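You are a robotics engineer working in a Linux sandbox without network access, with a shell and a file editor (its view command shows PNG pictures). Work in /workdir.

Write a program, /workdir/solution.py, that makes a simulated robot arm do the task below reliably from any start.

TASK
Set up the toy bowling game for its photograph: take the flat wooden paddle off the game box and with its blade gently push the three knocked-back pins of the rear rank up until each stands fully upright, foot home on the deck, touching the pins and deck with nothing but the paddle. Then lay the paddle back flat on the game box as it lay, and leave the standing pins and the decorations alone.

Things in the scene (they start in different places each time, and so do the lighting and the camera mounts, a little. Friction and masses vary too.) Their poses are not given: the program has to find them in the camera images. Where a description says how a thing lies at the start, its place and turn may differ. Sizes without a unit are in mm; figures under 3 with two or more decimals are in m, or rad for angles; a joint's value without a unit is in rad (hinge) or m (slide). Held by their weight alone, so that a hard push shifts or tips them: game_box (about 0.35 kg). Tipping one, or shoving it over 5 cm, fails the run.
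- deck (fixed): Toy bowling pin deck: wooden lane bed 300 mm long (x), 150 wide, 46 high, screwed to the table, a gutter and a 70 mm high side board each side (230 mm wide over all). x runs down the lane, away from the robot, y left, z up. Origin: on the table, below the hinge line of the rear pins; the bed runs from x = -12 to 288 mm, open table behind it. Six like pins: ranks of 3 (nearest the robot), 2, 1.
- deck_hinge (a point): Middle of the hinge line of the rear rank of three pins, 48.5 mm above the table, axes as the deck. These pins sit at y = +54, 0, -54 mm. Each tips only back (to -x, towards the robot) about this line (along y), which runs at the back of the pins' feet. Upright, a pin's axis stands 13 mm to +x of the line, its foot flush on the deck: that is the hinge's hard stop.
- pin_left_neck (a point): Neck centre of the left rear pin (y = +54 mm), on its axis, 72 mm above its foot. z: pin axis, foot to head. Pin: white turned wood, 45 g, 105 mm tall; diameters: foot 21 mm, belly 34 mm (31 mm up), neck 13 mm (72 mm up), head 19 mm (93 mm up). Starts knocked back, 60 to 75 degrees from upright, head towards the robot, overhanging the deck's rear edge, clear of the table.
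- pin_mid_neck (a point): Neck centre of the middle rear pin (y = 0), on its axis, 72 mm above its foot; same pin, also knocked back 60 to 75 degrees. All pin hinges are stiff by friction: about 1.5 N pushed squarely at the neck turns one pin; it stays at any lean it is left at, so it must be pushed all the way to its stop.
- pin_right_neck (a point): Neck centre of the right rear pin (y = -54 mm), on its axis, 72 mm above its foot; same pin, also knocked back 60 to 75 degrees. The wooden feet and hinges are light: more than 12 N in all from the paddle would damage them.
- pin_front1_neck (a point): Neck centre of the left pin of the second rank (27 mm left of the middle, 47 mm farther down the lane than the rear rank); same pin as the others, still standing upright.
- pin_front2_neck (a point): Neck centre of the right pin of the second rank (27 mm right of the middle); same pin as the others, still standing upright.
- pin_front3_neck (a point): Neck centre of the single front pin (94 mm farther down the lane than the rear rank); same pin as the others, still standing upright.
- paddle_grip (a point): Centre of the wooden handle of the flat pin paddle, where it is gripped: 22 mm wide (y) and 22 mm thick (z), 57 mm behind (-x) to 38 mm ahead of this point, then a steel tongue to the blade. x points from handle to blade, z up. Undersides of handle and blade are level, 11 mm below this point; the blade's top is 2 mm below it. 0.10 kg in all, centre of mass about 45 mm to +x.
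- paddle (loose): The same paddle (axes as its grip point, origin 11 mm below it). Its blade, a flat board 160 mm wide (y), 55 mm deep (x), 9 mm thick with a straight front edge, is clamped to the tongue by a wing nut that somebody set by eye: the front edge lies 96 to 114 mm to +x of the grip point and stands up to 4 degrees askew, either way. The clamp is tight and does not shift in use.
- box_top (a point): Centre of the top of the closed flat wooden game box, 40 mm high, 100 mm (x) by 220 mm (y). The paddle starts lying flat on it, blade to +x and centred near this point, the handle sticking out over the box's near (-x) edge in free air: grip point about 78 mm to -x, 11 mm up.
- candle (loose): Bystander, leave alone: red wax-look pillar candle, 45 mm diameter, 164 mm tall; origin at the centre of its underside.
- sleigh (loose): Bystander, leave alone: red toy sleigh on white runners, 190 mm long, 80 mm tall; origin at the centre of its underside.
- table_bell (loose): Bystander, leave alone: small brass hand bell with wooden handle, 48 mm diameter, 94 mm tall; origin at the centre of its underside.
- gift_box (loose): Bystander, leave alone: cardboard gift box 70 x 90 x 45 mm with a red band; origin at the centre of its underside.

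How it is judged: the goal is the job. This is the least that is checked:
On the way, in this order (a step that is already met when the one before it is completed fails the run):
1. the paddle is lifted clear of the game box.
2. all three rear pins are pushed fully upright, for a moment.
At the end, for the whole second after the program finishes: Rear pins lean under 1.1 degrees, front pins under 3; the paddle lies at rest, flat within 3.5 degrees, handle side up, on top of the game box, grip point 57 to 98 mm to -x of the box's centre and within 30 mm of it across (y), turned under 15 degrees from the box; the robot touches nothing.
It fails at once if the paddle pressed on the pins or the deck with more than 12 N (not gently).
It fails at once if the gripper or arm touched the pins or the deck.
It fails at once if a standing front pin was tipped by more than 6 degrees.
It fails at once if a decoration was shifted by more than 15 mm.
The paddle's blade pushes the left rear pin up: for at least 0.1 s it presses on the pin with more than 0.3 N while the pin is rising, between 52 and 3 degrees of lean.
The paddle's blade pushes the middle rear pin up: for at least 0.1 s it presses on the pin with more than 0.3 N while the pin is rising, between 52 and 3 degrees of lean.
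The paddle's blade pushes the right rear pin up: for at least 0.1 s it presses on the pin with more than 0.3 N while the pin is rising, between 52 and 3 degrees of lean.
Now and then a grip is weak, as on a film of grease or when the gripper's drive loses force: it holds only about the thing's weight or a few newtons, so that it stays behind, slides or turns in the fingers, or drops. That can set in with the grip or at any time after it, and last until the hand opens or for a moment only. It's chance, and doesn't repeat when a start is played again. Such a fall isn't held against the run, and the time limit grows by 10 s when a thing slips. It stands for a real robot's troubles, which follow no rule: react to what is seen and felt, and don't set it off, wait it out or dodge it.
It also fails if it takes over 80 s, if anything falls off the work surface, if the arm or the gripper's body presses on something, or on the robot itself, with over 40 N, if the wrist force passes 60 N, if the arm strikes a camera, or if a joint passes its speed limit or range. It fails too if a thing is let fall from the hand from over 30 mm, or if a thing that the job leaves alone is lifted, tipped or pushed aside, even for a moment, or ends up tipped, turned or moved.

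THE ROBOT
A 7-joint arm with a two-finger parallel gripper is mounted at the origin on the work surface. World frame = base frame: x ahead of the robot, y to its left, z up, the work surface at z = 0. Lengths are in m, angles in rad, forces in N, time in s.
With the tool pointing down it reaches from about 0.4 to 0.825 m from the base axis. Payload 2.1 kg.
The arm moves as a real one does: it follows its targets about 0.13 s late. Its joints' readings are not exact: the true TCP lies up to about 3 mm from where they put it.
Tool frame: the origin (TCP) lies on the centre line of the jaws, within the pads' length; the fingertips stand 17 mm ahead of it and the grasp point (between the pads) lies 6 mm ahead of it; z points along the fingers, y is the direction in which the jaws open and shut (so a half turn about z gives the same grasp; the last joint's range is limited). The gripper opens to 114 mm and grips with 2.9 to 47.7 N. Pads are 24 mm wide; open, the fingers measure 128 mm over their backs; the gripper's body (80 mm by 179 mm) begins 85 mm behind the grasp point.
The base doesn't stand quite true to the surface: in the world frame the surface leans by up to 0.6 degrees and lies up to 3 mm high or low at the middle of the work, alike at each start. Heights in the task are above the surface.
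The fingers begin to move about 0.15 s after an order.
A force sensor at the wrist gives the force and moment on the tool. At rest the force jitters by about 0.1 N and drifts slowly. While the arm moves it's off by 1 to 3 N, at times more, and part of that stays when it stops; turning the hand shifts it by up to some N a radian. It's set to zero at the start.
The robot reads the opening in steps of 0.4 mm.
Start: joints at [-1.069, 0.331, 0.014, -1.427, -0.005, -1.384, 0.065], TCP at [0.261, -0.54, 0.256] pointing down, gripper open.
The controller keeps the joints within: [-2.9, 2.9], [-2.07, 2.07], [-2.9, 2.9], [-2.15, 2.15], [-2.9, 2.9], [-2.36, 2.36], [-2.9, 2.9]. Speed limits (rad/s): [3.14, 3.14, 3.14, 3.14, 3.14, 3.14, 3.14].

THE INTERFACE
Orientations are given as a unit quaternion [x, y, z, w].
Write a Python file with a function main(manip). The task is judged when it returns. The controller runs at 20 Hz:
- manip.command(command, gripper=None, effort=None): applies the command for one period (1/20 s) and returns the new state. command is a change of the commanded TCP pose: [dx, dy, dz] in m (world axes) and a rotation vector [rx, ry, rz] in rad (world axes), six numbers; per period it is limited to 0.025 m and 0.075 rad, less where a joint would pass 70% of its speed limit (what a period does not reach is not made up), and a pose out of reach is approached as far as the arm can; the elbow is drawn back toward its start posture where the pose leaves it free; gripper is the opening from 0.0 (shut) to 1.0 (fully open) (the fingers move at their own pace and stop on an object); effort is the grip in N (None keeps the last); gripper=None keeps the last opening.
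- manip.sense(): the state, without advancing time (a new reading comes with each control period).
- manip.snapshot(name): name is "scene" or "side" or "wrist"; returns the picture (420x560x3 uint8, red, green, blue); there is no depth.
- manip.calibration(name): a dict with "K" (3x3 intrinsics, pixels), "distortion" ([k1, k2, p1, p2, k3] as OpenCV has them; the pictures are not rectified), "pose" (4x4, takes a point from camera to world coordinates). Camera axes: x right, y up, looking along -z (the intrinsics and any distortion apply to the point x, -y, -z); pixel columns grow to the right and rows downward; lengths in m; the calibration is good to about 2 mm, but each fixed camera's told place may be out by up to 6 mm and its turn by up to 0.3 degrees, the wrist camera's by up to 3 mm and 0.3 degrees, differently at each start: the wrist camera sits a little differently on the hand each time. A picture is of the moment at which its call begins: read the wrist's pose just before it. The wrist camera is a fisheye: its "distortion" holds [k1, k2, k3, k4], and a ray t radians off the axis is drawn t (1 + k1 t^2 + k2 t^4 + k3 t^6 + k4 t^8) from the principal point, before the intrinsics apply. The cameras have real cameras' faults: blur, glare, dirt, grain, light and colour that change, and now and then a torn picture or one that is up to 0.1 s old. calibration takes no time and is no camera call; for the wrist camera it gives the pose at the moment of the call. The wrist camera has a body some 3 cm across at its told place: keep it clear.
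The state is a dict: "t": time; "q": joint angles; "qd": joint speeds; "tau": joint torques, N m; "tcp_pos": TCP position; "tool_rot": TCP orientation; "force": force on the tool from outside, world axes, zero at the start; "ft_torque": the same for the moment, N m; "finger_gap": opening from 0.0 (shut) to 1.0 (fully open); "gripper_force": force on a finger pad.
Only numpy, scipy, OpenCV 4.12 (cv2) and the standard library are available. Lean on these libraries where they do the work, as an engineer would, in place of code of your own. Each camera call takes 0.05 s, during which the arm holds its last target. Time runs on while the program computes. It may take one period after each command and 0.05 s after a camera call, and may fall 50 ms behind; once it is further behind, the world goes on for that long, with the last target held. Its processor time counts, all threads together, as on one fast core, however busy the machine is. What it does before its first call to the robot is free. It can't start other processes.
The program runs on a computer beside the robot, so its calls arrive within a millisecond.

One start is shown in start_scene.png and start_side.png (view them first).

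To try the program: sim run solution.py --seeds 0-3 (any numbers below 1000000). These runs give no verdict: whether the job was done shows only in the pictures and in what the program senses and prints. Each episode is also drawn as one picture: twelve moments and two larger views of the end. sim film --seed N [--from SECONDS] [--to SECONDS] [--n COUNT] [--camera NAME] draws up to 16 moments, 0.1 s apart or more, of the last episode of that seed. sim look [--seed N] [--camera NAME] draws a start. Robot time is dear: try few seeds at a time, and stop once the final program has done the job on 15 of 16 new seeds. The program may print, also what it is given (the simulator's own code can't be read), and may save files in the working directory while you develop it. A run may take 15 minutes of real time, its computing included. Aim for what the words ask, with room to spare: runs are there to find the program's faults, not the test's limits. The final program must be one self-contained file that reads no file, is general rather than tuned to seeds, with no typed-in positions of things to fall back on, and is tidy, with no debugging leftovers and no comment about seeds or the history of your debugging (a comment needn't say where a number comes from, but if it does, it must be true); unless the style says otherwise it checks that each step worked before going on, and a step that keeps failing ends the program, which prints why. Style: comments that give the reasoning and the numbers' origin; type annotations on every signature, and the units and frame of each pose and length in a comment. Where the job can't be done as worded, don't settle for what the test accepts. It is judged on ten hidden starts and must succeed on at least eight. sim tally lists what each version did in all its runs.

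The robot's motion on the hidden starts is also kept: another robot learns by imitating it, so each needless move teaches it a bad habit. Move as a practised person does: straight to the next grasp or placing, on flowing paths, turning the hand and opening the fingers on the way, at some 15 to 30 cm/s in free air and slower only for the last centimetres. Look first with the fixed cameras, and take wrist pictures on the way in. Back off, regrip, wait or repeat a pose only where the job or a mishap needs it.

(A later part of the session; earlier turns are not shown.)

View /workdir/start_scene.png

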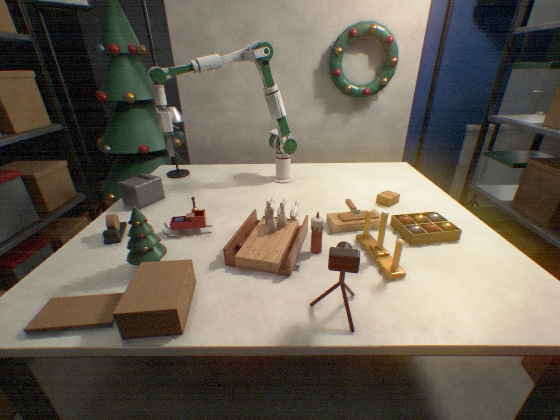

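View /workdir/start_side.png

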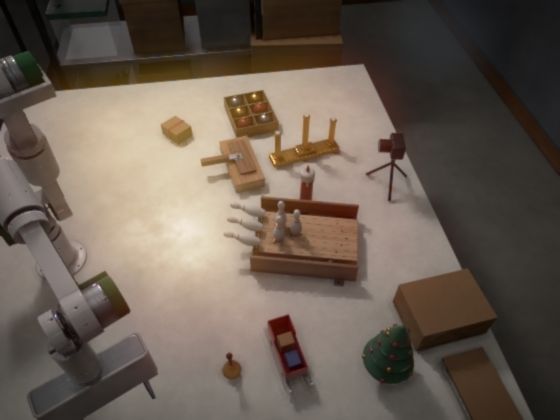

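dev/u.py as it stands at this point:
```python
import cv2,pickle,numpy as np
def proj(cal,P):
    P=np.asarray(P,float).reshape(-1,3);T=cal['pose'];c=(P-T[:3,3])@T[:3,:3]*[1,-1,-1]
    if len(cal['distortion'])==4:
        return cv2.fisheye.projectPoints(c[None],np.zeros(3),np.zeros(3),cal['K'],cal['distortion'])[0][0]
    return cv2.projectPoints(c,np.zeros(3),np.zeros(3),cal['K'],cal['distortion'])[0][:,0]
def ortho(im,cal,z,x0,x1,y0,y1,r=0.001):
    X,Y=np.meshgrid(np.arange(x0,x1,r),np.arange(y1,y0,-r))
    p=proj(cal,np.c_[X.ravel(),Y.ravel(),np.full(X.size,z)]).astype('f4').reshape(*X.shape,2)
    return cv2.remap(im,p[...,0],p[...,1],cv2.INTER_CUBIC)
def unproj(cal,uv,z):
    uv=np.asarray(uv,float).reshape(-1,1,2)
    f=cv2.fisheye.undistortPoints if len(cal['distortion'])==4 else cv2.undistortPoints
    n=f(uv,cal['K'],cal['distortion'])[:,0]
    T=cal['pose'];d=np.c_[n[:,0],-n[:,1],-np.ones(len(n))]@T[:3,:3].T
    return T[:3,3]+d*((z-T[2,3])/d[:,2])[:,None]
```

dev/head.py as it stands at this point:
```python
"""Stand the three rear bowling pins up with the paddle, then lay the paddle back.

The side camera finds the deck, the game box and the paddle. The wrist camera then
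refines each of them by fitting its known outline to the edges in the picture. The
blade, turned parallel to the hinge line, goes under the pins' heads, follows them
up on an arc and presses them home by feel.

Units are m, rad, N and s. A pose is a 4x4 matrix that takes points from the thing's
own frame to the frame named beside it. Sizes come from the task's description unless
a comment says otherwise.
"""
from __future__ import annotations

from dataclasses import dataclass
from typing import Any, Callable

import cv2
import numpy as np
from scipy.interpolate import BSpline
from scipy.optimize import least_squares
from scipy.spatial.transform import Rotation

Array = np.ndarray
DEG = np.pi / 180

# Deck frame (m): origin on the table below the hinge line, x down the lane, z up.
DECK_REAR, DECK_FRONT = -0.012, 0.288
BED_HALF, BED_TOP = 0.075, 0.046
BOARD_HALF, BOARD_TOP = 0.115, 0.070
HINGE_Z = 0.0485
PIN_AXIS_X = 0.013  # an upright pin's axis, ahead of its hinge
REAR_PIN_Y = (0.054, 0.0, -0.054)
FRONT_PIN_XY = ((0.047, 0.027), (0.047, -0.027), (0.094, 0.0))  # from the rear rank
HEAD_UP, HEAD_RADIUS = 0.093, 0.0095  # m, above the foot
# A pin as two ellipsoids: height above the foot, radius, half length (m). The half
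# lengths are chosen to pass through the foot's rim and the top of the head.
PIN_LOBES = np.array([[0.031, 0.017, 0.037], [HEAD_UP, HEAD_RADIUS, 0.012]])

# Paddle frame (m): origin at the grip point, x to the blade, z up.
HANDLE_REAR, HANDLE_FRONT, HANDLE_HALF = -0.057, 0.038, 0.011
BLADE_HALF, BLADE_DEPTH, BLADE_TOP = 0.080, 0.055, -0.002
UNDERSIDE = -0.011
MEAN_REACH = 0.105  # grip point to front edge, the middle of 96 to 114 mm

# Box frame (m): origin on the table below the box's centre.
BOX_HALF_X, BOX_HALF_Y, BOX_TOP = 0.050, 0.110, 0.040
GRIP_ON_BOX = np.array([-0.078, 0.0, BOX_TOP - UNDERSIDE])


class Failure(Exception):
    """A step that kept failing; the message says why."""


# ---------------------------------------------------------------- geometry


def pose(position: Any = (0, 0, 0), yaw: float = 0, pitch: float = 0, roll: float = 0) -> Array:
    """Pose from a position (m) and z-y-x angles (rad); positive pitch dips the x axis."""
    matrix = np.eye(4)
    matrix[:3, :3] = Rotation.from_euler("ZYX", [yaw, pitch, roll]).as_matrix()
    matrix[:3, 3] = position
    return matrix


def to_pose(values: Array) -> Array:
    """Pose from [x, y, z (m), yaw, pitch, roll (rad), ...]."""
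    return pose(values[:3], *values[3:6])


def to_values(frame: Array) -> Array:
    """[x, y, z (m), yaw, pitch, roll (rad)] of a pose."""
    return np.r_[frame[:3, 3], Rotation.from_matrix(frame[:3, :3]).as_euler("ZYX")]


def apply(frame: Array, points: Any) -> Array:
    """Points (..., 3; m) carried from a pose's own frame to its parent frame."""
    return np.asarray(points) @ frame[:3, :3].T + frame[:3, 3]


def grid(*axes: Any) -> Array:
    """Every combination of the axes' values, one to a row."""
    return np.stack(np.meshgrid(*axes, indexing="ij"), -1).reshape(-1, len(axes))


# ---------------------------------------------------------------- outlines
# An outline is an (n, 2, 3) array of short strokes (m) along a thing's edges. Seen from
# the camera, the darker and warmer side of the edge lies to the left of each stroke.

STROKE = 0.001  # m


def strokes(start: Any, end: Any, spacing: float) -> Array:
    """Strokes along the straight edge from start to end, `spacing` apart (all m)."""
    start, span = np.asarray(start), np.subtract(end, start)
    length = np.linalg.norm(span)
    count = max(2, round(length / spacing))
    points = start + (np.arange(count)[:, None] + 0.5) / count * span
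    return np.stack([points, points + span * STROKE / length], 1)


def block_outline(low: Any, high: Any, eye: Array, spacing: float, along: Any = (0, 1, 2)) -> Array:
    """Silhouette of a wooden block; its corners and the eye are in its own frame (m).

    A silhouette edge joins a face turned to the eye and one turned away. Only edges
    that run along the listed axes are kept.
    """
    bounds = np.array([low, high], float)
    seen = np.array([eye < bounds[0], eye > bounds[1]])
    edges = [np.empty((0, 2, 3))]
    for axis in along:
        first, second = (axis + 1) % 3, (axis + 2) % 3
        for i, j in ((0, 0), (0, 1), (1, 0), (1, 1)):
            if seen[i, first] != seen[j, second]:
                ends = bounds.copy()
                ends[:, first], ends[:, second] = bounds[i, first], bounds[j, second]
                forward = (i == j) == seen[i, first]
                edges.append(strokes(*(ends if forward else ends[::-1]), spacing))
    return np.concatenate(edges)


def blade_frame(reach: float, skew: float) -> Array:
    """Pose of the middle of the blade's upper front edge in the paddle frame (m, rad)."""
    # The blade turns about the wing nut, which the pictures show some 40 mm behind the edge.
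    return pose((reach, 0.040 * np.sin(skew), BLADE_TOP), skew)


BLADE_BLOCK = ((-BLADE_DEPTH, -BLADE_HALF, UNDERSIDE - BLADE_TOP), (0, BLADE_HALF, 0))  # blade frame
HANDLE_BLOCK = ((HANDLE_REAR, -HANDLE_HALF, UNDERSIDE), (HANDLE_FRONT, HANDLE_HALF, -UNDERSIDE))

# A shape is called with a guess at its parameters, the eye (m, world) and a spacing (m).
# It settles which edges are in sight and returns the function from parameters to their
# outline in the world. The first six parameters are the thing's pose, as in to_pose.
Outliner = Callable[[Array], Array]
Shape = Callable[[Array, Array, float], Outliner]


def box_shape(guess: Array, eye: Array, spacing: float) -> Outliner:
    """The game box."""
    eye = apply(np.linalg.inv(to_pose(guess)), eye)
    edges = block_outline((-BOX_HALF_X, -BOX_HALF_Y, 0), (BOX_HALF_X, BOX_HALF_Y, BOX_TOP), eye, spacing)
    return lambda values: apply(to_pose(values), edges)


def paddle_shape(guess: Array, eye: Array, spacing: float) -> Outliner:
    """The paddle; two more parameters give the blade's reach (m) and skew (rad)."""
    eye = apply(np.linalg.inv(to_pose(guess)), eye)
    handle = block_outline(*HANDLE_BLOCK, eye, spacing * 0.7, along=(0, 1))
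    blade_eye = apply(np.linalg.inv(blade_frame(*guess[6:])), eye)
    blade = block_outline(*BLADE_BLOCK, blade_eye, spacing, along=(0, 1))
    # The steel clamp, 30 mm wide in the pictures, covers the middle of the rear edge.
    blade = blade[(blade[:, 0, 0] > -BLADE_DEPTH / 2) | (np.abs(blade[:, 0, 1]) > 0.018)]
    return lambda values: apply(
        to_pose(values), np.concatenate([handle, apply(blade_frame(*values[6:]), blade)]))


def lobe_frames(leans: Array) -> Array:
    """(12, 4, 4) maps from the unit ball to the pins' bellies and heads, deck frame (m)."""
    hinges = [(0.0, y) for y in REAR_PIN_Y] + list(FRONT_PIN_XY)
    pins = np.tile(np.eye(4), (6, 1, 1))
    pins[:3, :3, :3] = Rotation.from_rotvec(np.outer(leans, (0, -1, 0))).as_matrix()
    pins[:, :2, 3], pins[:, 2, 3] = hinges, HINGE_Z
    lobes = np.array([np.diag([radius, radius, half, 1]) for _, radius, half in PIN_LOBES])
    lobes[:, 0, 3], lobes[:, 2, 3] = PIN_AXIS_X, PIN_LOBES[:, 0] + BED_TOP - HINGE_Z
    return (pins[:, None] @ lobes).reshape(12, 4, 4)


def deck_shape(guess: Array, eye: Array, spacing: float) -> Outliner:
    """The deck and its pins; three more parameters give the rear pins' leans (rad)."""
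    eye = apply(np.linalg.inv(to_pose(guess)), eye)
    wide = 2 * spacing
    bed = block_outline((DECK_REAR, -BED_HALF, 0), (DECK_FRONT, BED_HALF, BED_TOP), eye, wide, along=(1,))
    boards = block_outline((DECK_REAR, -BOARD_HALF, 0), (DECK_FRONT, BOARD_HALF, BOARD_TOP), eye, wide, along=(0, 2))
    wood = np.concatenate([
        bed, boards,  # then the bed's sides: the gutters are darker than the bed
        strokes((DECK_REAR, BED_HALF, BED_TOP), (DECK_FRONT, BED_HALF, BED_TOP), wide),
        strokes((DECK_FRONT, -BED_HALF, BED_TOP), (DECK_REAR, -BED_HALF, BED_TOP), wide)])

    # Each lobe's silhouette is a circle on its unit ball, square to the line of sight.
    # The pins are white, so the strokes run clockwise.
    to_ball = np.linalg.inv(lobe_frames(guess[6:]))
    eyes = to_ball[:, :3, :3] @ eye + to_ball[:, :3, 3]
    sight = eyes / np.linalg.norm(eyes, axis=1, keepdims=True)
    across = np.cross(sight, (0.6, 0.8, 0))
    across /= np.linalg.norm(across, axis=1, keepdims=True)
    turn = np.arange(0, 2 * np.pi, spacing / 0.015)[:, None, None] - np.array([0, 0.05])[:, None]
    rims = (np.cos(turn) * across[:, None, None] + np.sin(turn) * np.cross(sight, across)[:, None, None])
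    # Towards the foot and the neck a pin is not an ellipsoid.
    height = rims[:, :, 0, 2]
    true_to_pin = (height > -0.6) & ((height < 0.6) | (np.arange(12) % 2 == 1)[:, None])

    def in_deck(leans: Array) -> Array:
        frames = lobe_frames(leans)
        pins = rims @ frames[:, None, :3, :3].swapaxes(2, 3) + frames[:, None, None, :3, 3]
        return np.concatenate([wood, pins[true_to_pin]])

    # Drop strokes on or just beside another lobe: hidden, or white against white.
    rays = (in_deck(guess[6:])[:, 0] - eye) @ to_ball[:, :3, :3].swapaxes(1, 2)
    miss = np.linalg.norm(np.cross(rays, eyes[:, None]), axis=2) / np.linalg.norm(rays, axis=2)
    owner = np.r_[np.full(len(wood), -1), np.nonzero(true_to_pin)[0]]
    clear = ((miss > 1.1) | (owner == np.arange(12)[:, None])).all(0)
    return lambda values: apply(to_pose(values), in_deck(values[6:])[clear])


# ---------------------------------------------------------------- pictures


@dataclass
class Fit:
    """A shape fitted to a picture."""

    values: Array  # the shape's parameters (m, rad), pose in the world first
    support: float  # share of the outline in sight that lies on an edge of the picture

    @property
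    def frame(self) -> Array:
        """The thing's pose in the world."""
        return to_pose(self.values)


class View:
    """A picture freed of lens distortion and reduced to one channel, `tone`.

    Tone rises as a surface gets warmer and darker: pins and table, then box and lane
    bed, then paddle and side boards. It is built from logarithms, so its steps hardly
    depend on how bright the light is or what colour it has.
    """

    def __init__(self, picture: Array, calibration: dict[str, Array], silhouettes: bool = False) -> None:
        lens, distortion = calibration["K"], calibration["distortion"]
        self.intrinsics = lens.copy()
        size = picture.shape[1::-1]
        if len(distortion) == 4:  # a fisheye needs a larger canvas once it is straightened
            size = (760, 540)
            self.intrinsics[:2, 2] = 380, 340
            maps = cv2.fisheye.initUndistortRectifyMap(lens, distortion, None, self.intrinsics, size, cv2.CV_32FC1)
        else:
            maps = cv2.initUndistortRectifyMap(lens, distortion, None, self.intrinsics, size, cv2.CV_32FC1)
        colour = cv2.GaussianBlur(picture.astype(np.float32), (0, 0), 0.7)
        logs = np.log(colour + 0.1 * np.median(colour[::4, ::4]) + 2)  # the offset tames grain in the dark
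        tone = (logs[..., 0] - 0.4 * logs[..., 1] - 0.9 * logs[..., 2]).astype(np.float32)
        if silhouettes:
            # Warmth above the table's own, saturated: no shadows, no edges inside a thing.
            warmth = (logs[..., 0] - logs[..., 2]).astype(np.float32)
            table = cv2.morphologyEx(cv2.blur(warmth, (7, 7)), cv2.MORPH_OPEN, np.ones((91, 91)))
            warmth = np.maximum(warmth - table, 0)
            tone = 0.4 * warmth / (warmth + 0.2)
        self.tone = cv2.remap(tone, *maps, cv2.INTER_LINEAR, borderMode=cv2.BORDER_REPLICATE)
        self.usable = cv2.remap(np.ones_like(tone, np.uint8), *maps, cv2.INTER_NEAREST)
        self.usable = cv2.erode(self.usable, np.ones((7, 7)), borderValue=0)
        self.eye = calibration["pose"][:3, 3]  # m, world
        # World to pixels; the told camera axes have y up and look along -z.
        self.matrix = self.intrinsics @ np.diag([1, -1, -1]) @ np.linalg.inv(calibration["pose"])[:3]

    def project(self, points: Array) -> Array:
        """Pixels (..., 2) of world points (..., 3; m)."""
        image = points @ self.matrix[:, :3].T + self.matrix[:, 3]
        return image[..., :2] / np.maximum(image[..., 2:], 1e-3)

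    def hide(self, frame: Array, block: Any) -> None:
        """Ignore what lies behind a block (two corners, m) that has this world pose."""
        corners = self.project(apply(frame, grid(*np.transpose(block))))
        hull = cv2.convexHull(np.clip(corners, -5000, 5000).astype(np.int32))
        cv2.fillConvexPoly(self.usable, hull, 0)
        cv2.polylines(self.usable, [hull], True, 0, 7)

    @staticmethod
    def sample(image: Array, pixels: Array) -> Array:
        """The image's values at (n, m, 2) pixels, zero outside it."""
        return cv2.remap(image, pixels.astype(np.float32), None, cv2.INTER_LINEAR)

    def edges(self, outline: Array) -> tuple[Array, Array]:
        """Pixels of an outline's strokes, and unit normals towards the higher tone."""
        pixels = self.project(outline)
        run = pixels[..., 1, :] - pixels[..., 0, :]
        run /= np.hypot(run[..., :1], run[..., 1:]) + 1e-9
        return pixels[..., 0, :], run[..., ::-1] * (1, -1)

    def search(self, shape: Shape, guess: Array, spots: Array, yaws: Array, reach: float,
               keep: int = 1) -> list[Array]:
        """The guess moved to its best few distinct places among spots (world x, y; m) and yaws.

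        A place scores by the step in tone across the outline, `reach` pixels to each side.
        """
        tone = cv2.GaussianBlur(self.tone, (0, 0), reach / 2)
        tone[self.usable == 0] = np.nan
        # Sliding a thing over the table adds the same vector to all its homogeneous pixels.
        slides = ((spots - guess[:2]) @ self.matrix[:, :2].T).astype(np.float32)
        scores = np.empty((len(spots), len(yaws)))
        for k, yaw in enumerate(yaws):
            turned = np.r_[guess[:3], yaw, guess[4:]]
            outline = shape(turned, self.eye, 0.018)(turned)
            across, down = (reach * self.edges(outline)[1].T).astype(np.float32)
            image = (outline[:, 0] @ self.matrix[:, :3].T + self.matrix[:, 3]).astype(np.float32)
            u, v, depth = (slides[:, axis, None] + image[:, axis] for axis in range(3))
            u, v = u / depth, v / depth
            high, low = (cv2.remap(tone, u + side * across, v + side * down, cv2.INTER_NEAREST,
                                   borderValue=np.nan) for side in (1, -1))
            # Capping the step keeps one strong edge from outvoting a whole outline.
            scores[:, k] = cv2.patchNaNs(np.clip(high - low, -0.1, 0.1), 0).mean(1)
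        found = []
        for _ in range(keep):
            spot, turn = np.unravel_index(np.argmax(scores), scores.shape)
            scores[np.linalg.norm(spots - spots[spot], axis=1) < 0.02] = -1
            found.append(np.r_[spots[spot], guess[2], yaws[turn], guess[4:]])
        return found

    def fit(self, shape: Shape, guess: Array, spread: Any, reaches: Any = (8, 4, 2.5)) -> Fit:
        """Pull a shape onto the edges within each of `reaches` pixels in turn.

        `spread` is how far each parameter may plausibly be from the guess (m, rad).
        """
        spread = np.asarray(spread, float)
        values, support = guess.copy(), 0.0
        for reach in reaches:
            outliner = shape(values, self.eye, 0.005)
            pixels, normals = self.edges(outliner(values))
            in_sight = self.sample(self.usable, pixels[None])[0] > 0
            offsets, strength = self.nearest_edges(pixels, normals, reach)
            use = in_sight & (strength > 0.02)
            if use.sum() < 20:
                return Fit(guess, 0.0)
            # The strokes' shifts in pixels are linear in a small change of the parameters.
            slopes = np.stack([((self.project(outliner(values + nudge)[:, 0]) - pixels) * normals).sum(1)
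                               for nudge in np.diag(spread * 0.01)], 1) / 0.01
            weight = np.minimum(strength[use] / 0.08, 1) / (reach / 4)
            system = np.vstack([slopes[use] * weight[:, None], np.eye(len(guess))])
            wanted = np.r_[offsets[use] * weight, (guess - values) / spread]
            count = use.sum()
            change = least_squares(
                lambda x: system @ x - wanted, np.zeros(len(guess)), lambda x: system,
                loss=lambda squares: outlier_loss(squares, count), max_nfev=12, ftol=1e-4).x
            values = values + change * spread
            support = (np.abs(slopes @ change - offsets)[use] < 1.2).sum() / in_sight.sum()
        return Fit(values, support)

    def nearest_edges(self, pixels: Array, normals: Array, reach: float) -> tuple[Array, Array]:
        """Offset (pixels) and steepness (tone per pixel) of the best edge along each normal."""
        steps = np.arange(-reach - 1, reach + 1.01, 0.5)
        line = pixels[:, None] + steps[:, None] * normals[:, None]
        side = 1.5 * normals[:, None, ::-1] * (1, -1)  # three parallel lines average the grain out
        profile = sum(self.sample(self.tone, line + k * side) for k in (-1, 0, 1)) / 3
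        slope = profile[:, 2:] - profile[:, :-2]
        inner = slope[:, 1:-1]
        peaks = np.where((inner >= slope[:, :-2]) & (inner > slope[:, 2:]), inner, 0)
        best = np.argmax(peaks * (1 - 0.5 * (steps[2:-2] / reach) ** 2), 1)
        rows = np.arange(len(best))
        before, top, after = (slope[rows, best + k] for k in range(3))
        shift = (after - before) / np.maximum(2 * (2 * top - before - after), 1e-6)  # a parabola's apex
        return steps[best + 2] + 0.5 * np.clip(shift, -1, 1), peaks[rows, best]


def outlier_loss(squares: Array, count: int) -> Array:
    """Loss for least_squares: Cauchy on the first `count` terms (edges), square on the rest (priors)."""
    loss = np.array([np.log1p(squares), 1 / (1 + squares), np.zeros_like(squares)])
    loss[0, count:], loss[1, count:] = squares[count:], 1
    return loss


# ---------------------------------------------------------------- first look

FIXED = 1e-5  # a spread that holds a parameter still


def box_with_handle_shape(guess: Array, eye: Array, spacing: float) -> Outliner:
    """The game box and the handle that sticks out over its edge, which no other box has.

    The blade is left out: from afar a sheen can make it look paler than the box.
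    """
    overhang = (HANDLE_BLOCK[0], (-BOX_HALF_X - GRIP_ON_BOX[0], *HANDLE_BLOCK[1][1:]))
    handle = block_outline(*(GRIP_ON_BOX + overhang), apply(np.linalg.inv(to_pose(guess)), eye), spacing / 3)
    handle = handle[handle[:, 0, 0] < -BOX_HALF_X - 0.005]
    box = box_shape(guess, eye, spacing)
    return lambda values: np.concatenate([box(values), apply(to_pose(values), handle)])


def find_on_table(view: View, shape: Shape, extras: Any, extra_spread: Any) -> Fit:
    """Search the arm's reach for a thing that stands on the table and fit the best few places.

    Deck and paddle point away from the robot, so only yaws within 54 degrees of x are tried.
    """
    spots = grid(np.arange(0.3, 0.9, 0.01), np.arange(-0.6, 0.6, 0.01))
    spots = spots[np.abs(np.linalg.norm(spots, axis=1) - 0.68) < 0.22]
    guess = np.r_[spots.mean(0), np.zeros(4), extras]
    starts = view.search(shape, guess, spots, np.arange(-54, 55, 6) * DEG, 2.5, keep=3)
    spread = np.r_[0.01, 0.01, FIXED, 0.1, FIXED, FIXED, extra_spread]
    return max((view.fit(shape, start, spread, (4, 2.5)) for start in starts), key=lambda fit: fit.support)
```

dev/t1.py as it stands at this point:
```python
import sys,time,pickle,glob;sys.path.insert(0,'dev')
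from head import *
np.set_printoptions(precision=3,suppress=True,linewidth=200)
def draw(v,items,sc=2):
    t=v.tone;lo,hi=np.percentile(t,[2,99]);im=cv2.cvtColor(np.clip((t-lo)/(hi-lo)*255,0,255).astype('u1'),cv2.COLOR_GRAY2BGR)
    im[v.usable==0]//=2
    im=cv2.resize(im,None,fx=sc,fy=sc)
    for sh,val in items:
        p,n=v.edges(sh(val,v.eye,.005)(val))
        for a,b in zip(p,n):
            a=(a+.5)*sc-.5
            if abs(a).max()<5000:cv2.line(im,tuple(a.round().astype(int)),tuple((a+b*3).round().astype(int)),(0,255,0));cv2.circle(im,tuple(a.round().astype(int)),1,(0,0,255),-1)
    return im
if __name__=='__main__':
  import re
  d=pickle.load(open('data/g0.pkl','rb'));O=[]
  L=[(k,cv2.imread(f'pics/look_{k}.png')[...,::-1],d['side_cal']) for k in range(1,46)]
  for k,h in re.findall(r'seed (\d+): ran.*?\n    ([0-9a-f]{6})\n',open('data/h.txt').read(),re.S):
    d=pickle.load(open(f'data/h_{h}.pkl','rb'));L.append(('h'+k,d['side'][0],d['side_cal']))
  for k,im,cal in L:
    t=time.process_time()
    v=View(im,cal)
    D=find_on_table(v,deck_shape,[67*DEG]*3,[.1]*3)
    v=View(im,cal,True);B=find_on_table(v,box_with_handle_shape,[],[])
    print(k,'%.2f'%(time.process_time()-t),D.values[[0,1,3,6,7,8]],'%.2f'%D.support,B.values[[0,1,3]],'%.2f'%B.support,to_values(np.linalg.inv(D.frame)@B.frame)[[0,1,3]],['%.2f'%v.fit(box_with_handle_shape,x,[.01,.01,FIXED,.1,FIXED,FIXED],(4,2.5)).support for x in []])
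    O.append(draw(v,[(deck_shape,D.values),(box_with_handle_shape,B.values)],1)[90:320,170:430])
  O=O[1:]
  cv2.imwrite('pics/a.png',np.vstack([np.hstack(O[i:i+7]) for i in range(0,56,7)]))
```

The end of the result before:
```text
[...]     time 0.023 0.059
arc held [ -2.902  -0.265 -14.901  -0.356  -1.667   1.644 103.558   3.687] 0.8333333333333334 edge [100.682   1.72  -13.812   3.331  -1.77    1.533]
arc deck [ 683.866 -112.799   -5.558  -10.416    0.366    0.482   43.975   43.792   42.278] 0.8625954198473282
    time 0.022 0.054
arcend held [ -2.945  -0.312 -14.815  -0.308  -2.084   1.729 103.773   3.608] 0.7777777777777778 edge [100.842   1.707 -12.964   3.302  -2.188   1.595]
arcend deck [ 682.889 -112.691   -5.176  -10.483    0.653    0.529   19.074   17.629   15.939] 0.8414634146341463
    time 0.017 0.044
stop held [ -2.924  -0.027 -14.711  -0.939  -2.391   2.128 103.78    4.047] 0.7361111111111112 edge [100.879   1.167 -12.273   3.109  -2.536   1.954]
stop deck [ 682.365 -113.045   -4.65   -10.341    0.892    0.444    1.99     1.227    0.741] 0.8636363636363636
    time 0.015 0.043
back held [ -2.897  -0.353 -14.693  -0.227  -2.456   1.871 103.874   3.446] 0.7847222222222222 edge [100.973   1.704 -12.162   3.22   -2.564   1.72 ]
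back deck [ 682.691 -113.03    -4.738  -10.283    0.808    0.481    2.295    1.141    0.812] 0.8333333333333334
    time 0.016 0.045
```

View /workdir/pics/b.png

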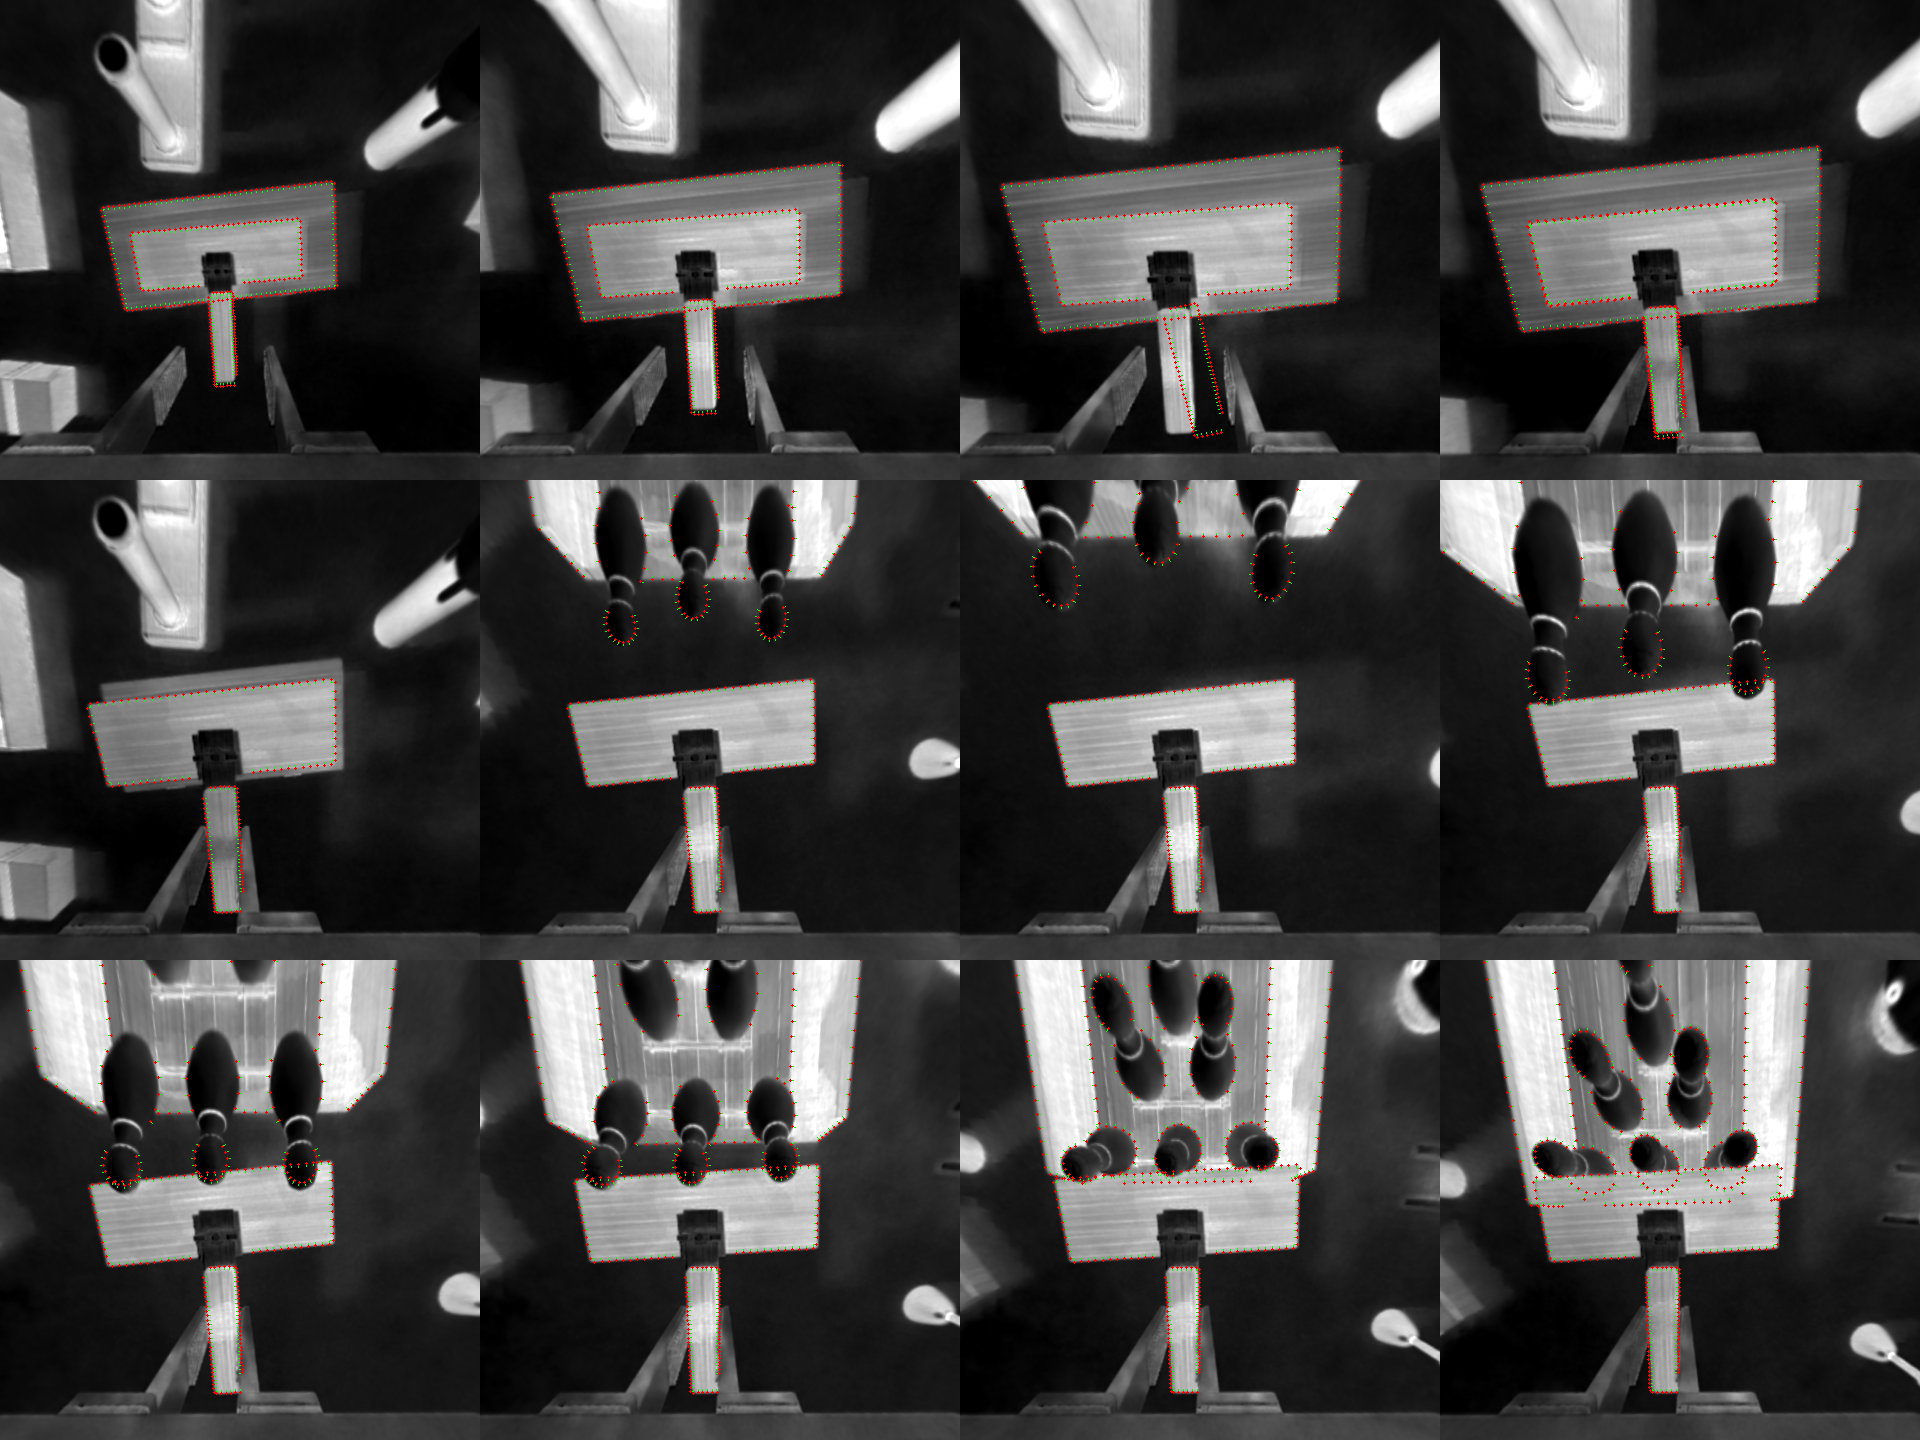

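```bash
cd /workdir; python3 - <<'E'
s=open('/workdir/dev/head.py').read()
s=s.replace('''    handle = block_outline(*HANDLE_BLOCK, eye, spacing * 0.7, along=(0, 1))
''','''    # The handle's edges are rounded, so it looks a little smaller than it is.
    handle = block_outline(*np.add(HANDLE_BLOCK, [[0.0005], [-0.0005]]), eye, spacing * 0.7, along=(0, 1))
''')
s=s.replace('''        self.usable = cv2.remap(np.ones_like(tone, np.uint8), *maps, cv2.INTER_NEAREST)
''','''        self.usable = cv2.remap(usable, *maps, cv2.INTER_NEAREST)
''').replace('''        if len(distortion) == 4:  # a fisheye needs a larger canvas once it is straightened
            size = (760, 540)
''','''        usable = np.ones(picture.shape[:2], np.uint8)
        if len(distortion) == 4:  # the wrist camera
            usable[350:] = 0  # these rows show the gripper's body
            size = (760, 480)  # a fisheye needs a larger canvas once it is straightened
''')
open('/workdir/dev/head.py','w').write(s)
E
cat > dev/tail.py <<'E'


def nearby(centre: Array, half_width: float, step: float) -> Array:
    """A square of spots (x, y; m) around a centre."""
    offsets = np.arange(-half_width, half_width + step / 2, step)
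    return centre[:2] + grid(offsets, offsets)


# ---------------------------------------------------------------- routes

PERIOD = 0.05
FAST, BRISK, CAREFUL, TOUCH = 0.30, 0.22, 0.06, 0.012  # m/s
ACCELERATION = 0.7  # m/s^2
TURN_LEVER = 0.2  # m of travel that one rad of turning counts for


def route(*points: Any) -> Array:
    """A flowing path from the first point to the last, one row per control period.

    A point is [x, y, z (m), yaw, pitch, roll (rad), top speed (m/s)]. The inner points
    steer a B-spline, so the path rounds them off without overshooting. Rows are as in to_pose.
    """
    control = np.array(points, float)
    control[:, 3] = np.unwrap(control[:, 3])
    degree = min(3, len(control) - 1)
    knots = np.r_[np.zeros(degree), np.linspace(0, 1, len(control) - degree + 1), np.ones(degree)]
    path = BSpline(knots, control, degree)(np.linspace(0, 1, 200))
    moves = np.diff(path[:, :6], axis=0) * np.repeat([1, TURN_LEVER], 3)
    lengths = np.linalg.norm(moves, axis=1) + 1e-9
    bends = np.linalg.norm(np.diff(moves / lengths[:, None], axis=0), axis=1) / lengths[1:]  # 1/m
    speed = np.r_[0, np.minimum(path[1:-1, 6], np.sqrt(ACCELERATION / (bends + 1e-6))), 0]
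    # No point may be faster than speeding up from, or braking for, any other point allows.
    travel = np.r_[0, np.cumsum(lengths)]
    speed = np.sqrt((speed ** 2 + 2 * ACCELERATION * np.abs(travel[:, None] - travel)).min(1))
    times = np.r_[0, np.cumsum(2 * lengths / (speed[1:] + speed[:-1]))]
    ticks = np.linspace(0, times[-1], int(np.ceil(times[-1] / PERIOD)) + 1)[1:]
    return np.stack([np.interp(ticks, times, column) for column in path.T[:6]], 1)


def point(frame: Array, speed: float, offset: Any = (0, 0, 0)) -> Array:
    """A route point at a pose, shifted by an offset (m) along the pose's own axes."""
    return np.r_[to_values(frame @ pose(offset)), speed]


def eased(current: Array, wanted: Array) -> Array:
    """One period's step from a pose towards a newer estimate, so that corrections blend in."""
    return current @ to_pose(0.25 * to_values(np.linalg.inv(current) @ wanted))


def level(frame: Array) -> Array:
    """The same pose with no pitch or roll."""
    return pose(frame[:3, 3], to_values(frame)[3])


# Where the blade's upper edge meets a pin: m above its foot, on the back of the head.
# That high up the pins take least force, and an error in the blade's place tilts them least.
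SCOOP_UP, PRESS_UP = 0.086, 0.096
SCOOP_LEAN = 82 * DEG  # puts the blade some 10 mm below a pin that leans the full 75 degrees
PRESS_LEAN = 6 * DEG  # from here on the blade goes by feel


def edge_on_pin(lean: float) -> Array:
    """Level pose of the blade's edge, deck frame (m), as it holds the pins at this lean (rad)."""
    height = np.interp(lean, [10 * DEG, 35 * DEG], [PRESS_UP, SCOOP_UP])
    back = (PIN_AXIS_X - HEAD_RADIUS, 0, height + BED_TOP - HINGE_Z)
    return pose(apply(pose((0, 0, HINGE_Z), pitch=-lean), back))


def clears_deck(edges: Array, pins_back: float) -> bool:
    """Whether the blade, at these edge poses in the deck frame, stays 15 mm off pins and boards.

    The rear pins reach back to x = pins_back (m).
    """
    rim = grid([-BLADE_DEPTH, 0], np.linspace(-BLADE_HALF, BLADE_HALF, 9), [BLADE_BLOCK[0][2]])
    x, y, z = np.concatenate([apply(to_pose(edge), rim) for edge in edges]).T
    pins = (x > pins_back - 0.015) & (np.abs(y) < REAR_PIN_Y[0] + PIN_LOBES[0, 1] + 0.015)
    boards = (x > DECK_REAR - 0.015) & (np.abs(y) < BOARD_HALF + 0.015) & (z < BOARD_TOP + 0.015)
    return not (pins | boards).any()


# ---------------------------------------------------------------- the arm

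# The hand frame has its origin at the grasp point and z up the fingers, so that the
# paddle, held as intended, is parallel to it. The wrist camera is on its +x side.
HAND_IN_TOOL = pose((0, 0, 0.006), roll=np.pi)
# From a fit of the TCP to the joint readings (m): the shoulder in the world, the wrist in
# the hand frame, and their distance with the elbow 0.05 rad short of its limit.
SHOULDER, WRIST, ELBOW_SHUT = np.array([0, 0, 0.214]), np.array([0, 0, 0.329]), 0.465
SENSOR_UP = 0.21  # m above the grasp point: moment over force in a level push
FULL_GAP = 0.114  # m


class Arm:
    """The robot, commanded by poses of the hand in the world."""

    def __init__(self, manip: Any) -> None:
        self.manip = manip
        self.state = manip.sense()
        self.target = self.hand  # the pose last commanded

    @property
    def hand(self) -> Array:
        """The hand's measured pose in the world."""
        tool = pose(self.state["tcp_pos"])
        tool[:3, :3] = Rotation.from_quat(self.state["tool_rot"]).as_matrix()
        return tool @ HAND_IN_TOOL

    @property
    def gap(self) -> float:
        """The opening between the pads (m)."""
        return self.state["finger_gap"] * FULL_GAP

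    def step(self, target: Array, gap: float | None = None, effort: float | None = None) -> None:
        """Command a world pose of the hand, an opening (m) and a grip (N) for one period."""
        old, new = (frame @ np.linalg.inv(HAND_IN_TOOL) for frame in (self.target, target))
        shift = new[:3, 3] - old[:3, 3]
        turn = Rotation.from_matrix(new[:3, :3] @ old[:3, :3].T).as_rotvec()
        # Stay under the controller's limits, since what it cuts off is not made up.
        share = 1 / max(1, np.linalg.norm(shift) / 0.024, np.linalg.norm(turn) / 0.07)
        opening = None if gap is None else gap / FULL_GAP
        self.state = self.manip.command(share * np.r_[shift, turn], opening, effort)
        old[:3, 3] += share * shift
        old[:3, :3] = Rotation.from_rotvec(share * turn).as_matrix() @ old[:3, :3]
        self.target = old @ HAND_IN_TOOL

    def follow(self, rows: Array, gap: float | None = None) -> None:
        """Move the hand along a route in the world, with this opening (m)."""
        for row in rows:
            self.step(to_pose(row), gap)

    def rest(self, seconds: float, gap: float | None = None, effort: float | None = None) -> None:
        """Hold still, with this opening (m) and grip (N)."""
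        for _ in range(round(seconds / PERIOD)):
            self.step(self.target, gap, effort)

    def look(self) -> View:
        """A wrist picture; `hand` is then the pose it was taken from."""
        self.state = self.manip.sense()
        calibration = self.manip.calibration("wrist")
        return View(self.manip.snapshot("wrist"), calibration)


def within_reach(edge: Array, edge_in_hand: Array, share: float) -> Array:
    """World pose of the hand for a world pose of the blade's edge.

    Close to the base the elbow would shut before the hand got there. Tipping the paddle
    about its edge, like a shovel, swings the wrist outwards; `share` (0 to 1) fades that in.
    """
    hand_in_edge, tip = np.linalg.inv(edge_in_hand), 0.0
    for _ in range(3):
        spare = np.linalg.norm(apply(edge @ pose(pitch=tip) @ hand_in_edge, WRIST) - SHOULDER) - ELBOW_SHUT
        tip = max(0.0, tip - spare / WRIST[2])
    return edge @ pose(pitch=share * tip) @ hand_in_edge


# ---------------------------------------------------------------- the job

OPEN_GAP = 0.060  # m: 19 mm each side of the handle covers the side camera's error
FIRM = 47.7  # N: the pins' load on the blade tries to twist the handle out of the pads
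GRIP_AHEAD = 0.005  # m ahead of the grip point: less lever, and still 11 mm from the box
GOOD_FIT = 0.4  # least support of a fit that is believed
UPRIGHT = 1.1 * DEG


class Slipped(Exception):
    """The paddle is no longer held as it was gripped."""


class Job:
    """The steps of the job and what is known about the scene."""

    def __init__(self, manip: Any) -> None:
        self.deck, box = self.survey(manip)  # parameters of deck_shape, world
        self.box = to_pose(box)  # world
        self.paddle = np.r_[to_values(self.box @ pose(GRIP_ON_BOX)), MEAN_REACH, 0]  # as it lies, world
        self.home: Array | None = None  # the paddle's first pose on the box, world
        self.gripped = self.held = np.zeros(8)  # paddle in the hand frame: when gripped, and now
        self.arm = Arm(manip)
        self.pins_up = False

    @staticmethod
    def survey(manip: Any) -> tuple[Array, Array]:
        """Parameters of the deck and of the box in the world, from the side camera."""
        calibration = manip.calibration("side")
        for _ in range(3):
            # The median of three pictures is rid of a torn one and has less grain.
            picture = np.median([manip.snapshot("side") for _ in range(3)], axis=0)
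            deck = find_on_table(View(picture, calibration), deck_shape, [67 * DEG] * 3, [0.05] * 3)
            box = find_on_table(View(picture, calibration, silhouettes=True), box_with_handle_shape, [], [])
            if min(deck.support, box.support) > 0.3:
                return deck.values, box.values
        raise Failure("the side camera does not show both the deck and the game box")

    # ------------------------------------------------------------ seeing

    def see_box(self, view: View) -> None:
        """Refine the box's pose, if the picture shows it."""
        guess = to_values(self.box)
        start = view.search(box_shape, guess, nearby(guess, 0.024, 0.004), guess[3] + np.arange(-9, 10, 3) * DEG, 4)[0]
        fit = view.fit(box_shape, start, [0.005, 0.005, 0.005, 0.05, 0.005, 0.005], (6, 2.5))
        if fit.support > GOOD_FIT:
            self.box = level(fit.frame)

    def see_lying_paddle(self, view: View) -> bool:
        """Refine the pose of the paddle where it lies; False if it is not seen."""
        guess = self.paddle
        start = view.search(paddle_shape, guess, nearby(guess, 0.024, 0.003), guess[3] + np.arange(-10, 11, 2) * DEG, 4)[0]
        fit = view.fit(paddle_shape, start, [0.005, 0.005, 0.003, 0.05, 0.005, 0.005, 0.006, 0.05])
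        if fit.support > GOOD_FIT:
            self.paddle = fit.values
        return fit.support > GOOD_FIT

    def fit_held(self, view: View, guess: Array, spread: Any) -> Fit:
        """Fit the paddle from a guess in the hand frame; the result is in the hand frame too."""
        hand = self.arm.hand
        fit = view.fit(paddle_shape, np.r_[to_values(hand @ to_pose(guess)), guess[6:]], spread)
        return Fit(np.r_[to_values(np.linalg.inv(hand) @ fit.frame), fit.values[6:]], fit.support)

    def check_hold(self) -> View:
        """Measure how the paddle sits in the hand, and return the picture with the blade masked."""
        for _ in range(2):  # one bad picture is no proof of a slip
            view = self.arm.look()
            fit = self.fit_held(view, self.held, [0.003, 0.001, 0.0005, 0.03, 0.06, 0.005, 0.001, 0.01])
            moved = np.abs(fit.values - self.gripped)
            if fit.support > GOOD_FIT and moved[0] < 0.008 and moved[4] < 7 * DEG:
                self.held = fit.values
                view.hide(self.arm.hand @ self.edge_in_hand, BLADE_BLOCK)
                return view
        raise Slipped

    def see_deck(self, view: View, lean: float, search: bool = False) -> Fit:
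        """Refine the deck's pose from a picture in which the pins lean `lean` (rad) at most."""
        guess = np.r_[self.deck[:6], np.minimum(self.deck[6:], lean)]
        if search:
            yaws = guess[3] + np.array([-2, 0, 2]) * DEG
            guess = view.search(deck_shape, guess, nearby(guess, 0.021, 0.003), yaws, 5)[0]
        fit = view.fit(deck_shape, guess, [0.005, 0.005, 0.005, 0.02, 0.005, 0.005, 0.1, 0.1, 0.1])
        if fit.support > GOOD_FIT:
            self.deck = fit.values
        return fit

    @property
    def deck_frame(self) -> Array:
        """The deck's pose in the world, taken as level."""
        return level(to_pose(self.deck))

    @property
    def edge_in_hand(self) -> Array:
        """Pose of the blade's edge in the hand frame."""
        return to_pose(self.held) @ blade_frame(*self.held[6:])

    def edge_now(self, frame: Array) -> Array:
        """The commanded pose of the blade's edge, relative to a world pose."""
        return np.linalg.inv(frame) @ self.arm.target @ self.edge_in_hand

    # ------------------------------------------------------------ moving

    def grasp_pose(self) -> Array:
        """World pose of the hand on the handle of the lying paddle."""
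        return level(to_pose(self.paddle)) @ pose((GRIP_AHEAD, 0, 0))

    def pick_up(self) -> None:
        """Come down on the handle, correct the aim with a wrist picture, and grip."""
        arm, aim = self.arm, self.grasp_pose()
        start, above = point(arm.target, FAST), point(aim, FAST, (0, 0, 0.14))
        # Swing round the base, so as to stay outside the arm's inner limit.
        middle = (start + above) / 2
        middle[:2] *= (np.hypot(*start[:2]) + np.hypot(*above[:2])) / 2 / np.hypot(*middle[:2])
        rows = route(start, middle, above, point(aim, 0.1, (0, 0, 0.06)), point(aim, CAREFUL))
        first_aim, seen = aim, False
        for row in rows:
            aim = eased(aim, self.grasp_pose())
            arm.step(aim @ np.linalg.inv(first_aim) @ to_pose(row), OPEN_GAP)
            if not seen and row[2] < first_aim[2, 3] + 0.05:
                view = arm.look()
                self.see_box(view)
                self.paddle[2] = self.box[2, 3] + GRIP_ON_BOX[2]
                seen = self.see_lying_paddle(view)
        if not seen:
            raise Failure("the wrist camera does not see the paddle")
        for _ in range(30):
            arm.step(eased(arm.target, self.grasp_pose()), 0.0, FIRM)
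            if arm.state["gripper_force"] > 0.8 * FIRM:
                break
        view = arm.look()
        self.see_box(view)
        guess = np.r_[to_values(np.linalg.inv(arm.hand) @ to_pose(self.paddle)), self.paddle[6:]]
        fit = self.fit_held(view, guess, [0.003, 0.003, 0.004, 0.03, 0.003, 0.003, 0.003, 0.02])
        self.gripped = self.held = fit.values
        if self.home is None:
            self.home = to_pose(self.paddle)
        if fit.support < GOOD_FIT or abs(arm.gap - 2 * HANDLE_HALF) > 0.004:
            raise Slipped

    def guide(self, edge: Array, tipping: float = 1.0) -> None:
        """Command the blade's edge to a pose in the deck frame, for one period."""
        self.steered_deck = eased(self.steered_deck, self.deck_frame)
        self.steered_edge = eased(self.steered_edge, self.edge_in_hand)
        self.arm.step(within_reach(self.steered_deck @ edge, self.steered_edge, tipping))
        if self.arm.gap < 1.5 * HANDLE_HALF:
            raise Slipped

    def carry_to_pins(self) -> None:
        """Lift the paddle and bring its blade in under the heads of the rear pins."""
        self.steered_deck, self.steered_edge = self.deck_frame, self.edge_in_hand
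        start, under = self.edge_now(self.deck_frame), edge_on_pin(SCOOP_LEAN)
        lifted = point(start, BRISK, (0, 0, 0.04))
        for back in np.arange(0.05, 0.2, 0.01):
            behind = point(under, BRISK, (-back, 0, 0))
            middle = np.r_[min(lifted[0], behind[0]), (lifted[1:] + behind[1:]) / 2]
            middle[2] = lifted[2]
            rows = route(point(start, 0.1), lifted, middle, behind, point(under, CAREFUL, (-0.035, 0, 0)), point(under, CAREFUL))
            if clears_deck(rows[np.abs(rows[:, 1]) > 0.01], -0.1):
                break
        rise = np.linalg.norm(rows[:, :3] - start[:3, 3], axis=1)
        checks = {np.argmax(rise > 0.025)}
        for k, row in enumerate(rows):
            self.guide(to_pose(row), min(1, rise[k] / 0.04))
            if k in checks:
                self.check_hold()

    def push_load(self) -> float:
        """The force (N) against the blade along the lane, from the moment, which is far less noisy."""
        return float(self.arm.state["ft_torque"] @ self.deck_frame[:3, 1]) / SENSOR_UP

    def raise_pins(self) -> None:
        """Follow the pins' heads up their arc until they are nearly upright."""
        self.see_deck(self.check_hold(), SCOOP_LEAN, search=True)
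        leans = np.linspace(SCOOP_LEAN, PRESS_LEAN, 12)
        speeds = np.interp(leans, [PRESS_LEAN, 20 * DEG], [2 * TOUCH, 0.05])
        rows = route(*(point(edge_on_pin(lean), speed) for lean, speed in zip(leans, speeds)))
        looks = [55 * DEG, 35 * DEG, 18 * DEG]
        for row in rows:
            self.guide(to_pose(row))
            lean = np.arctan2(PIN_AXIS_X - HEAD_RADIUS - row[0], row[2] - HINGE_Z)
            if looks and lean < looks[0]:
                self.see_deck(self.check_hold(), looks.pop(0) + 4 * DEG)

    def press_home(self) -> None:
        """Push on slowly until the hinges' stops are felt, then draw back a little."""
        edge = edge_on_pin(PRESS_LEAN)
        home = edge_on_pin(0)
        edge[2, 3] = home[2, 3]
        loads = [self.push_load()]
        while edge[0, 3] < home[0, 3] + 0.012:
            edge[0, 3] += TOUCH * PERIOD
            self.guide(edge)
            loads.append(self.push_load())
            if loads[-1] - np.median(loads[:6]) > 2.5:
                break
        for _ in range(4):
            self.guide(edge)
        self.pins_up = True

    def put_back(self) -> None:
        """Carry the paddle to the box, lay it down as it lay and let go."""
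        arm = self.arm
        start = self.edge_now(self.deck_frame)
        goal = np.linalg.inv(self.deck_frame) @ self.home @ blade_frame(*self.held[6:])
        for row in route(point(start, CAREFUL), point(start, CAREFUL, (-0.02, 0, 0))):
            self.guide(to_pose(row))
        for _ in range(3):
            print(np.degrees(self.see_deck(self.check_hold(), 0).values[6:]))
        start = self.edge_now(self.deck_frame)
        for back in np.arange(0.03, 0.2, 0.01):
            rows = route(point(start, BRISK), point(start, BRISK, (-back, 0, 0)),
                         point(goal, BRISK, (-0.03, 0, 0.06)), point(goal, 0.1, (0, 0, 0.025)), point(goal, 0.02))
            if clears_deck(rows[np.abs(rows[:, 1]) > 0.02], 0):
                break
        left = np.linalg.norm(rows[:, :3] - goal[:3, 3], axis=1)
        for k, row in enumerate(rows):
            self.guide(to_pose(row), min(1, left[k] / 0.04))
        arm.rest(0.15)
        arm.rest(0.4, OPEN_GAP)
        arm.follow(route(point(arm.target, BRISK), point(arm.target, BRISK, (0, 0, 0.07))))
        self.see_lying_paddle(arm.look())


def main(manip: Any) -> None:
    """Do the job, or print why it could not be done."""
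    try:
        job = Job(manip)
        job.pick_up()
        job.carry_to_pins()
        job.raise_pins()
        job.press_home()
        job.put_back()
    except (Failure, Slipped) as failure:
        print(f"Stopped: {failure!r}")
        job.arm.rest(1)
E
cat > dev/rec.py <<'E'

# ---- development recorder
import pickle as _pk, hashlib as _h, time as _t, traceback as _tb
_main=main
class _Rec:
    def __init__(s,m): s.m=m;s.log=[];s.pics=[];s.ev=[];s.tag='';s.last=None
    def sense(s): return s.m.sense()
    def calibration(s,n): return s.m.calibration(n)
    def snapshot(s,n):
        st=s.m.sense();cal=s.m.calibration(n);im=s.m.snapshot(n);s.pics.append(dict(cam=n,cal=cal,s=st,im=im,tag=s.tag,fits=[]));return im
    def command(s,c,g=None,e=None):
        c,g,e=_hook(s,c,g,e)
        st=s.m.command(c,g,e);s.log.append(dict(st,c=np.array(c),g=g,tag=s.tag));return st
def _hook(s,c,g,e): return c,g,e
def main(manip):
    r=_Rec(manip);f0=View.fit
    def fit(self,shape,guess,*a,**k):
        f=f0(self,shape,guess,*a,**k);r.pics[-1]['fits'].append((shape.__name__,guess.copy(),f.values.copy(),f.support));return f
    View.fit=fit
    def wrap(n):
        g=getattr(Job,n)
        def w(self,*a,**k):
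            r.tag=n;r.job=self;r.ev.append('%s@%.1f'%(n,manip.sense()['t']));return g(self,*a,**k)
        setattr(Job,n,w)
    for n in('pick_up','carry_to_pins','raise_pins','press_home','put_back','recover','lay_down','find_paddle','back_off','let_go'):
        if hasattr(Job,n):wrap(n)
    try:_main(r)
    except Exception:print(_tb.format_exc())
    k=_h.md5(r.pics[0]['im'].tobytes()).hexdigest()[:6];print(' '.join(r.ev));print('id',k)
    _pk.dump((r.log,r.pics),open('data/r_%s.pkl'%k,'wb'))
E
cat > dev/go.sh <<'E'
#!/bin/bash
cd /workdir; cat solution.py dev/rec.py $2 > dev/run.py
sim run dev/run.py --seeds $1 | tee dev/out.txt
python3 - <<'P'
import re,os
for b in re.split(r'(?m)^(?=seed \d+: )',open('dev/out.txt').read()):
    m=re.match(r'seed (\d+)',b);i=re.search(r'id ([0-9a-f]{6})',b)
    if m and i:os.replace(f'data/r_{i[1]}.pkl',f'data/s{m[1]}.pkl')
P
E
chmod +x dev/go.sh; cat dev/head.py dev/tail.py > solution.py
cat > dev/show.py <<'E'
import sys,pickle;sys.path.insert(0,'/workdir')
from solution import *
import solution as S
np.set_printoptions(precision=1,suppress=True,linewidth=200)
def hand(s):
    T=pose(s['tcp_pos']);T[:3,:3]=Rotation.from_quat(s['tool_rot']).as_matrix();return T@HAND_IN_TOOL
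U=np.array([1e3]*3+[1/DEG]*3)
def sheet(pics,name,cols=5):
    O=[]
    for p in pics:
        im=p['im'][...,::-1].astype('f4');im=np.ascontiguousarray(np.clip(im*max(1,130/np.median(im)),0,255).astype('u1'))
        import u
        for n,g,v,sup in p['fits']:
            o=getattr(S,n)(v,p['cal']['pose'][:3,3],.006)(v)
            for a in u.proj(p['cal'],o[:,0]):
                if abs(a).max()<2000:im[np.clip(round(a[1]),0,419),np.clip(round(a[0]),0,559)]=(0,255,0) if sup>.4 else (255,0,255)
        im=im[:370,70:450].copy() if p['cam']=='wrist' else im[:370,100:480].copy()
        cv2.putText(im,'%.1f %s'%(p['s']['t'],p['tag']),(3,362),0,.5,(0,255,255));O.append(im)
    O+=[O[0]*0]*(-len(O)%cols);cv2.imwrite(name,np.vstack([np.hstack(O[i:i+cols]) for i in range(0,len(O),cols)]))
if __name__=='__main__':
  log,pics=pickle.load(open(f'/workdir/data/s{sys.argv[1]}.pkl','rb'))
  for p in pics:
    H=hand(p['s'])
    for n,g,v,sup in p['fits']:
        if n=='paddle_shape':
            print('%.2f'%p['s']['t'],p['tag'][:8],'paddle in hand',to_values(np.linalg.inv(H)@to_pose(v))*U,v[6:]*[1e3,1/DEG],'edge W',to_values(to_pose(v)@blade_frame(*v[6:]))*U,'%.2f'%sup)
        else:print('%.2f'%p['s']['t'],p['tag'][:8],n,v[:6]*U,v[6:]/DEG,'%.2f'%sup)
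  sheet([p for p in pics if p['fits']][:30],'/workdir/pics/a.png')
  if len(sys.argv)>2:
    for s in log:
        if float(sys.argv[2])<=s['t']<=float(sys.argv[3]):print('%.2f'%s['t'],s['tag'][:8],to_values(hand(s))*U,s['c'][:3]*1e3,'F',s['force'],'M',s['ft_torque']*100,'%.1f %.1f q4 %.2f'%(s['finger_gap']*114,s['gripper_force'],s['q'][3]))
E
dev/go.sh 0; python3 dev/show.py 0 0 30
```

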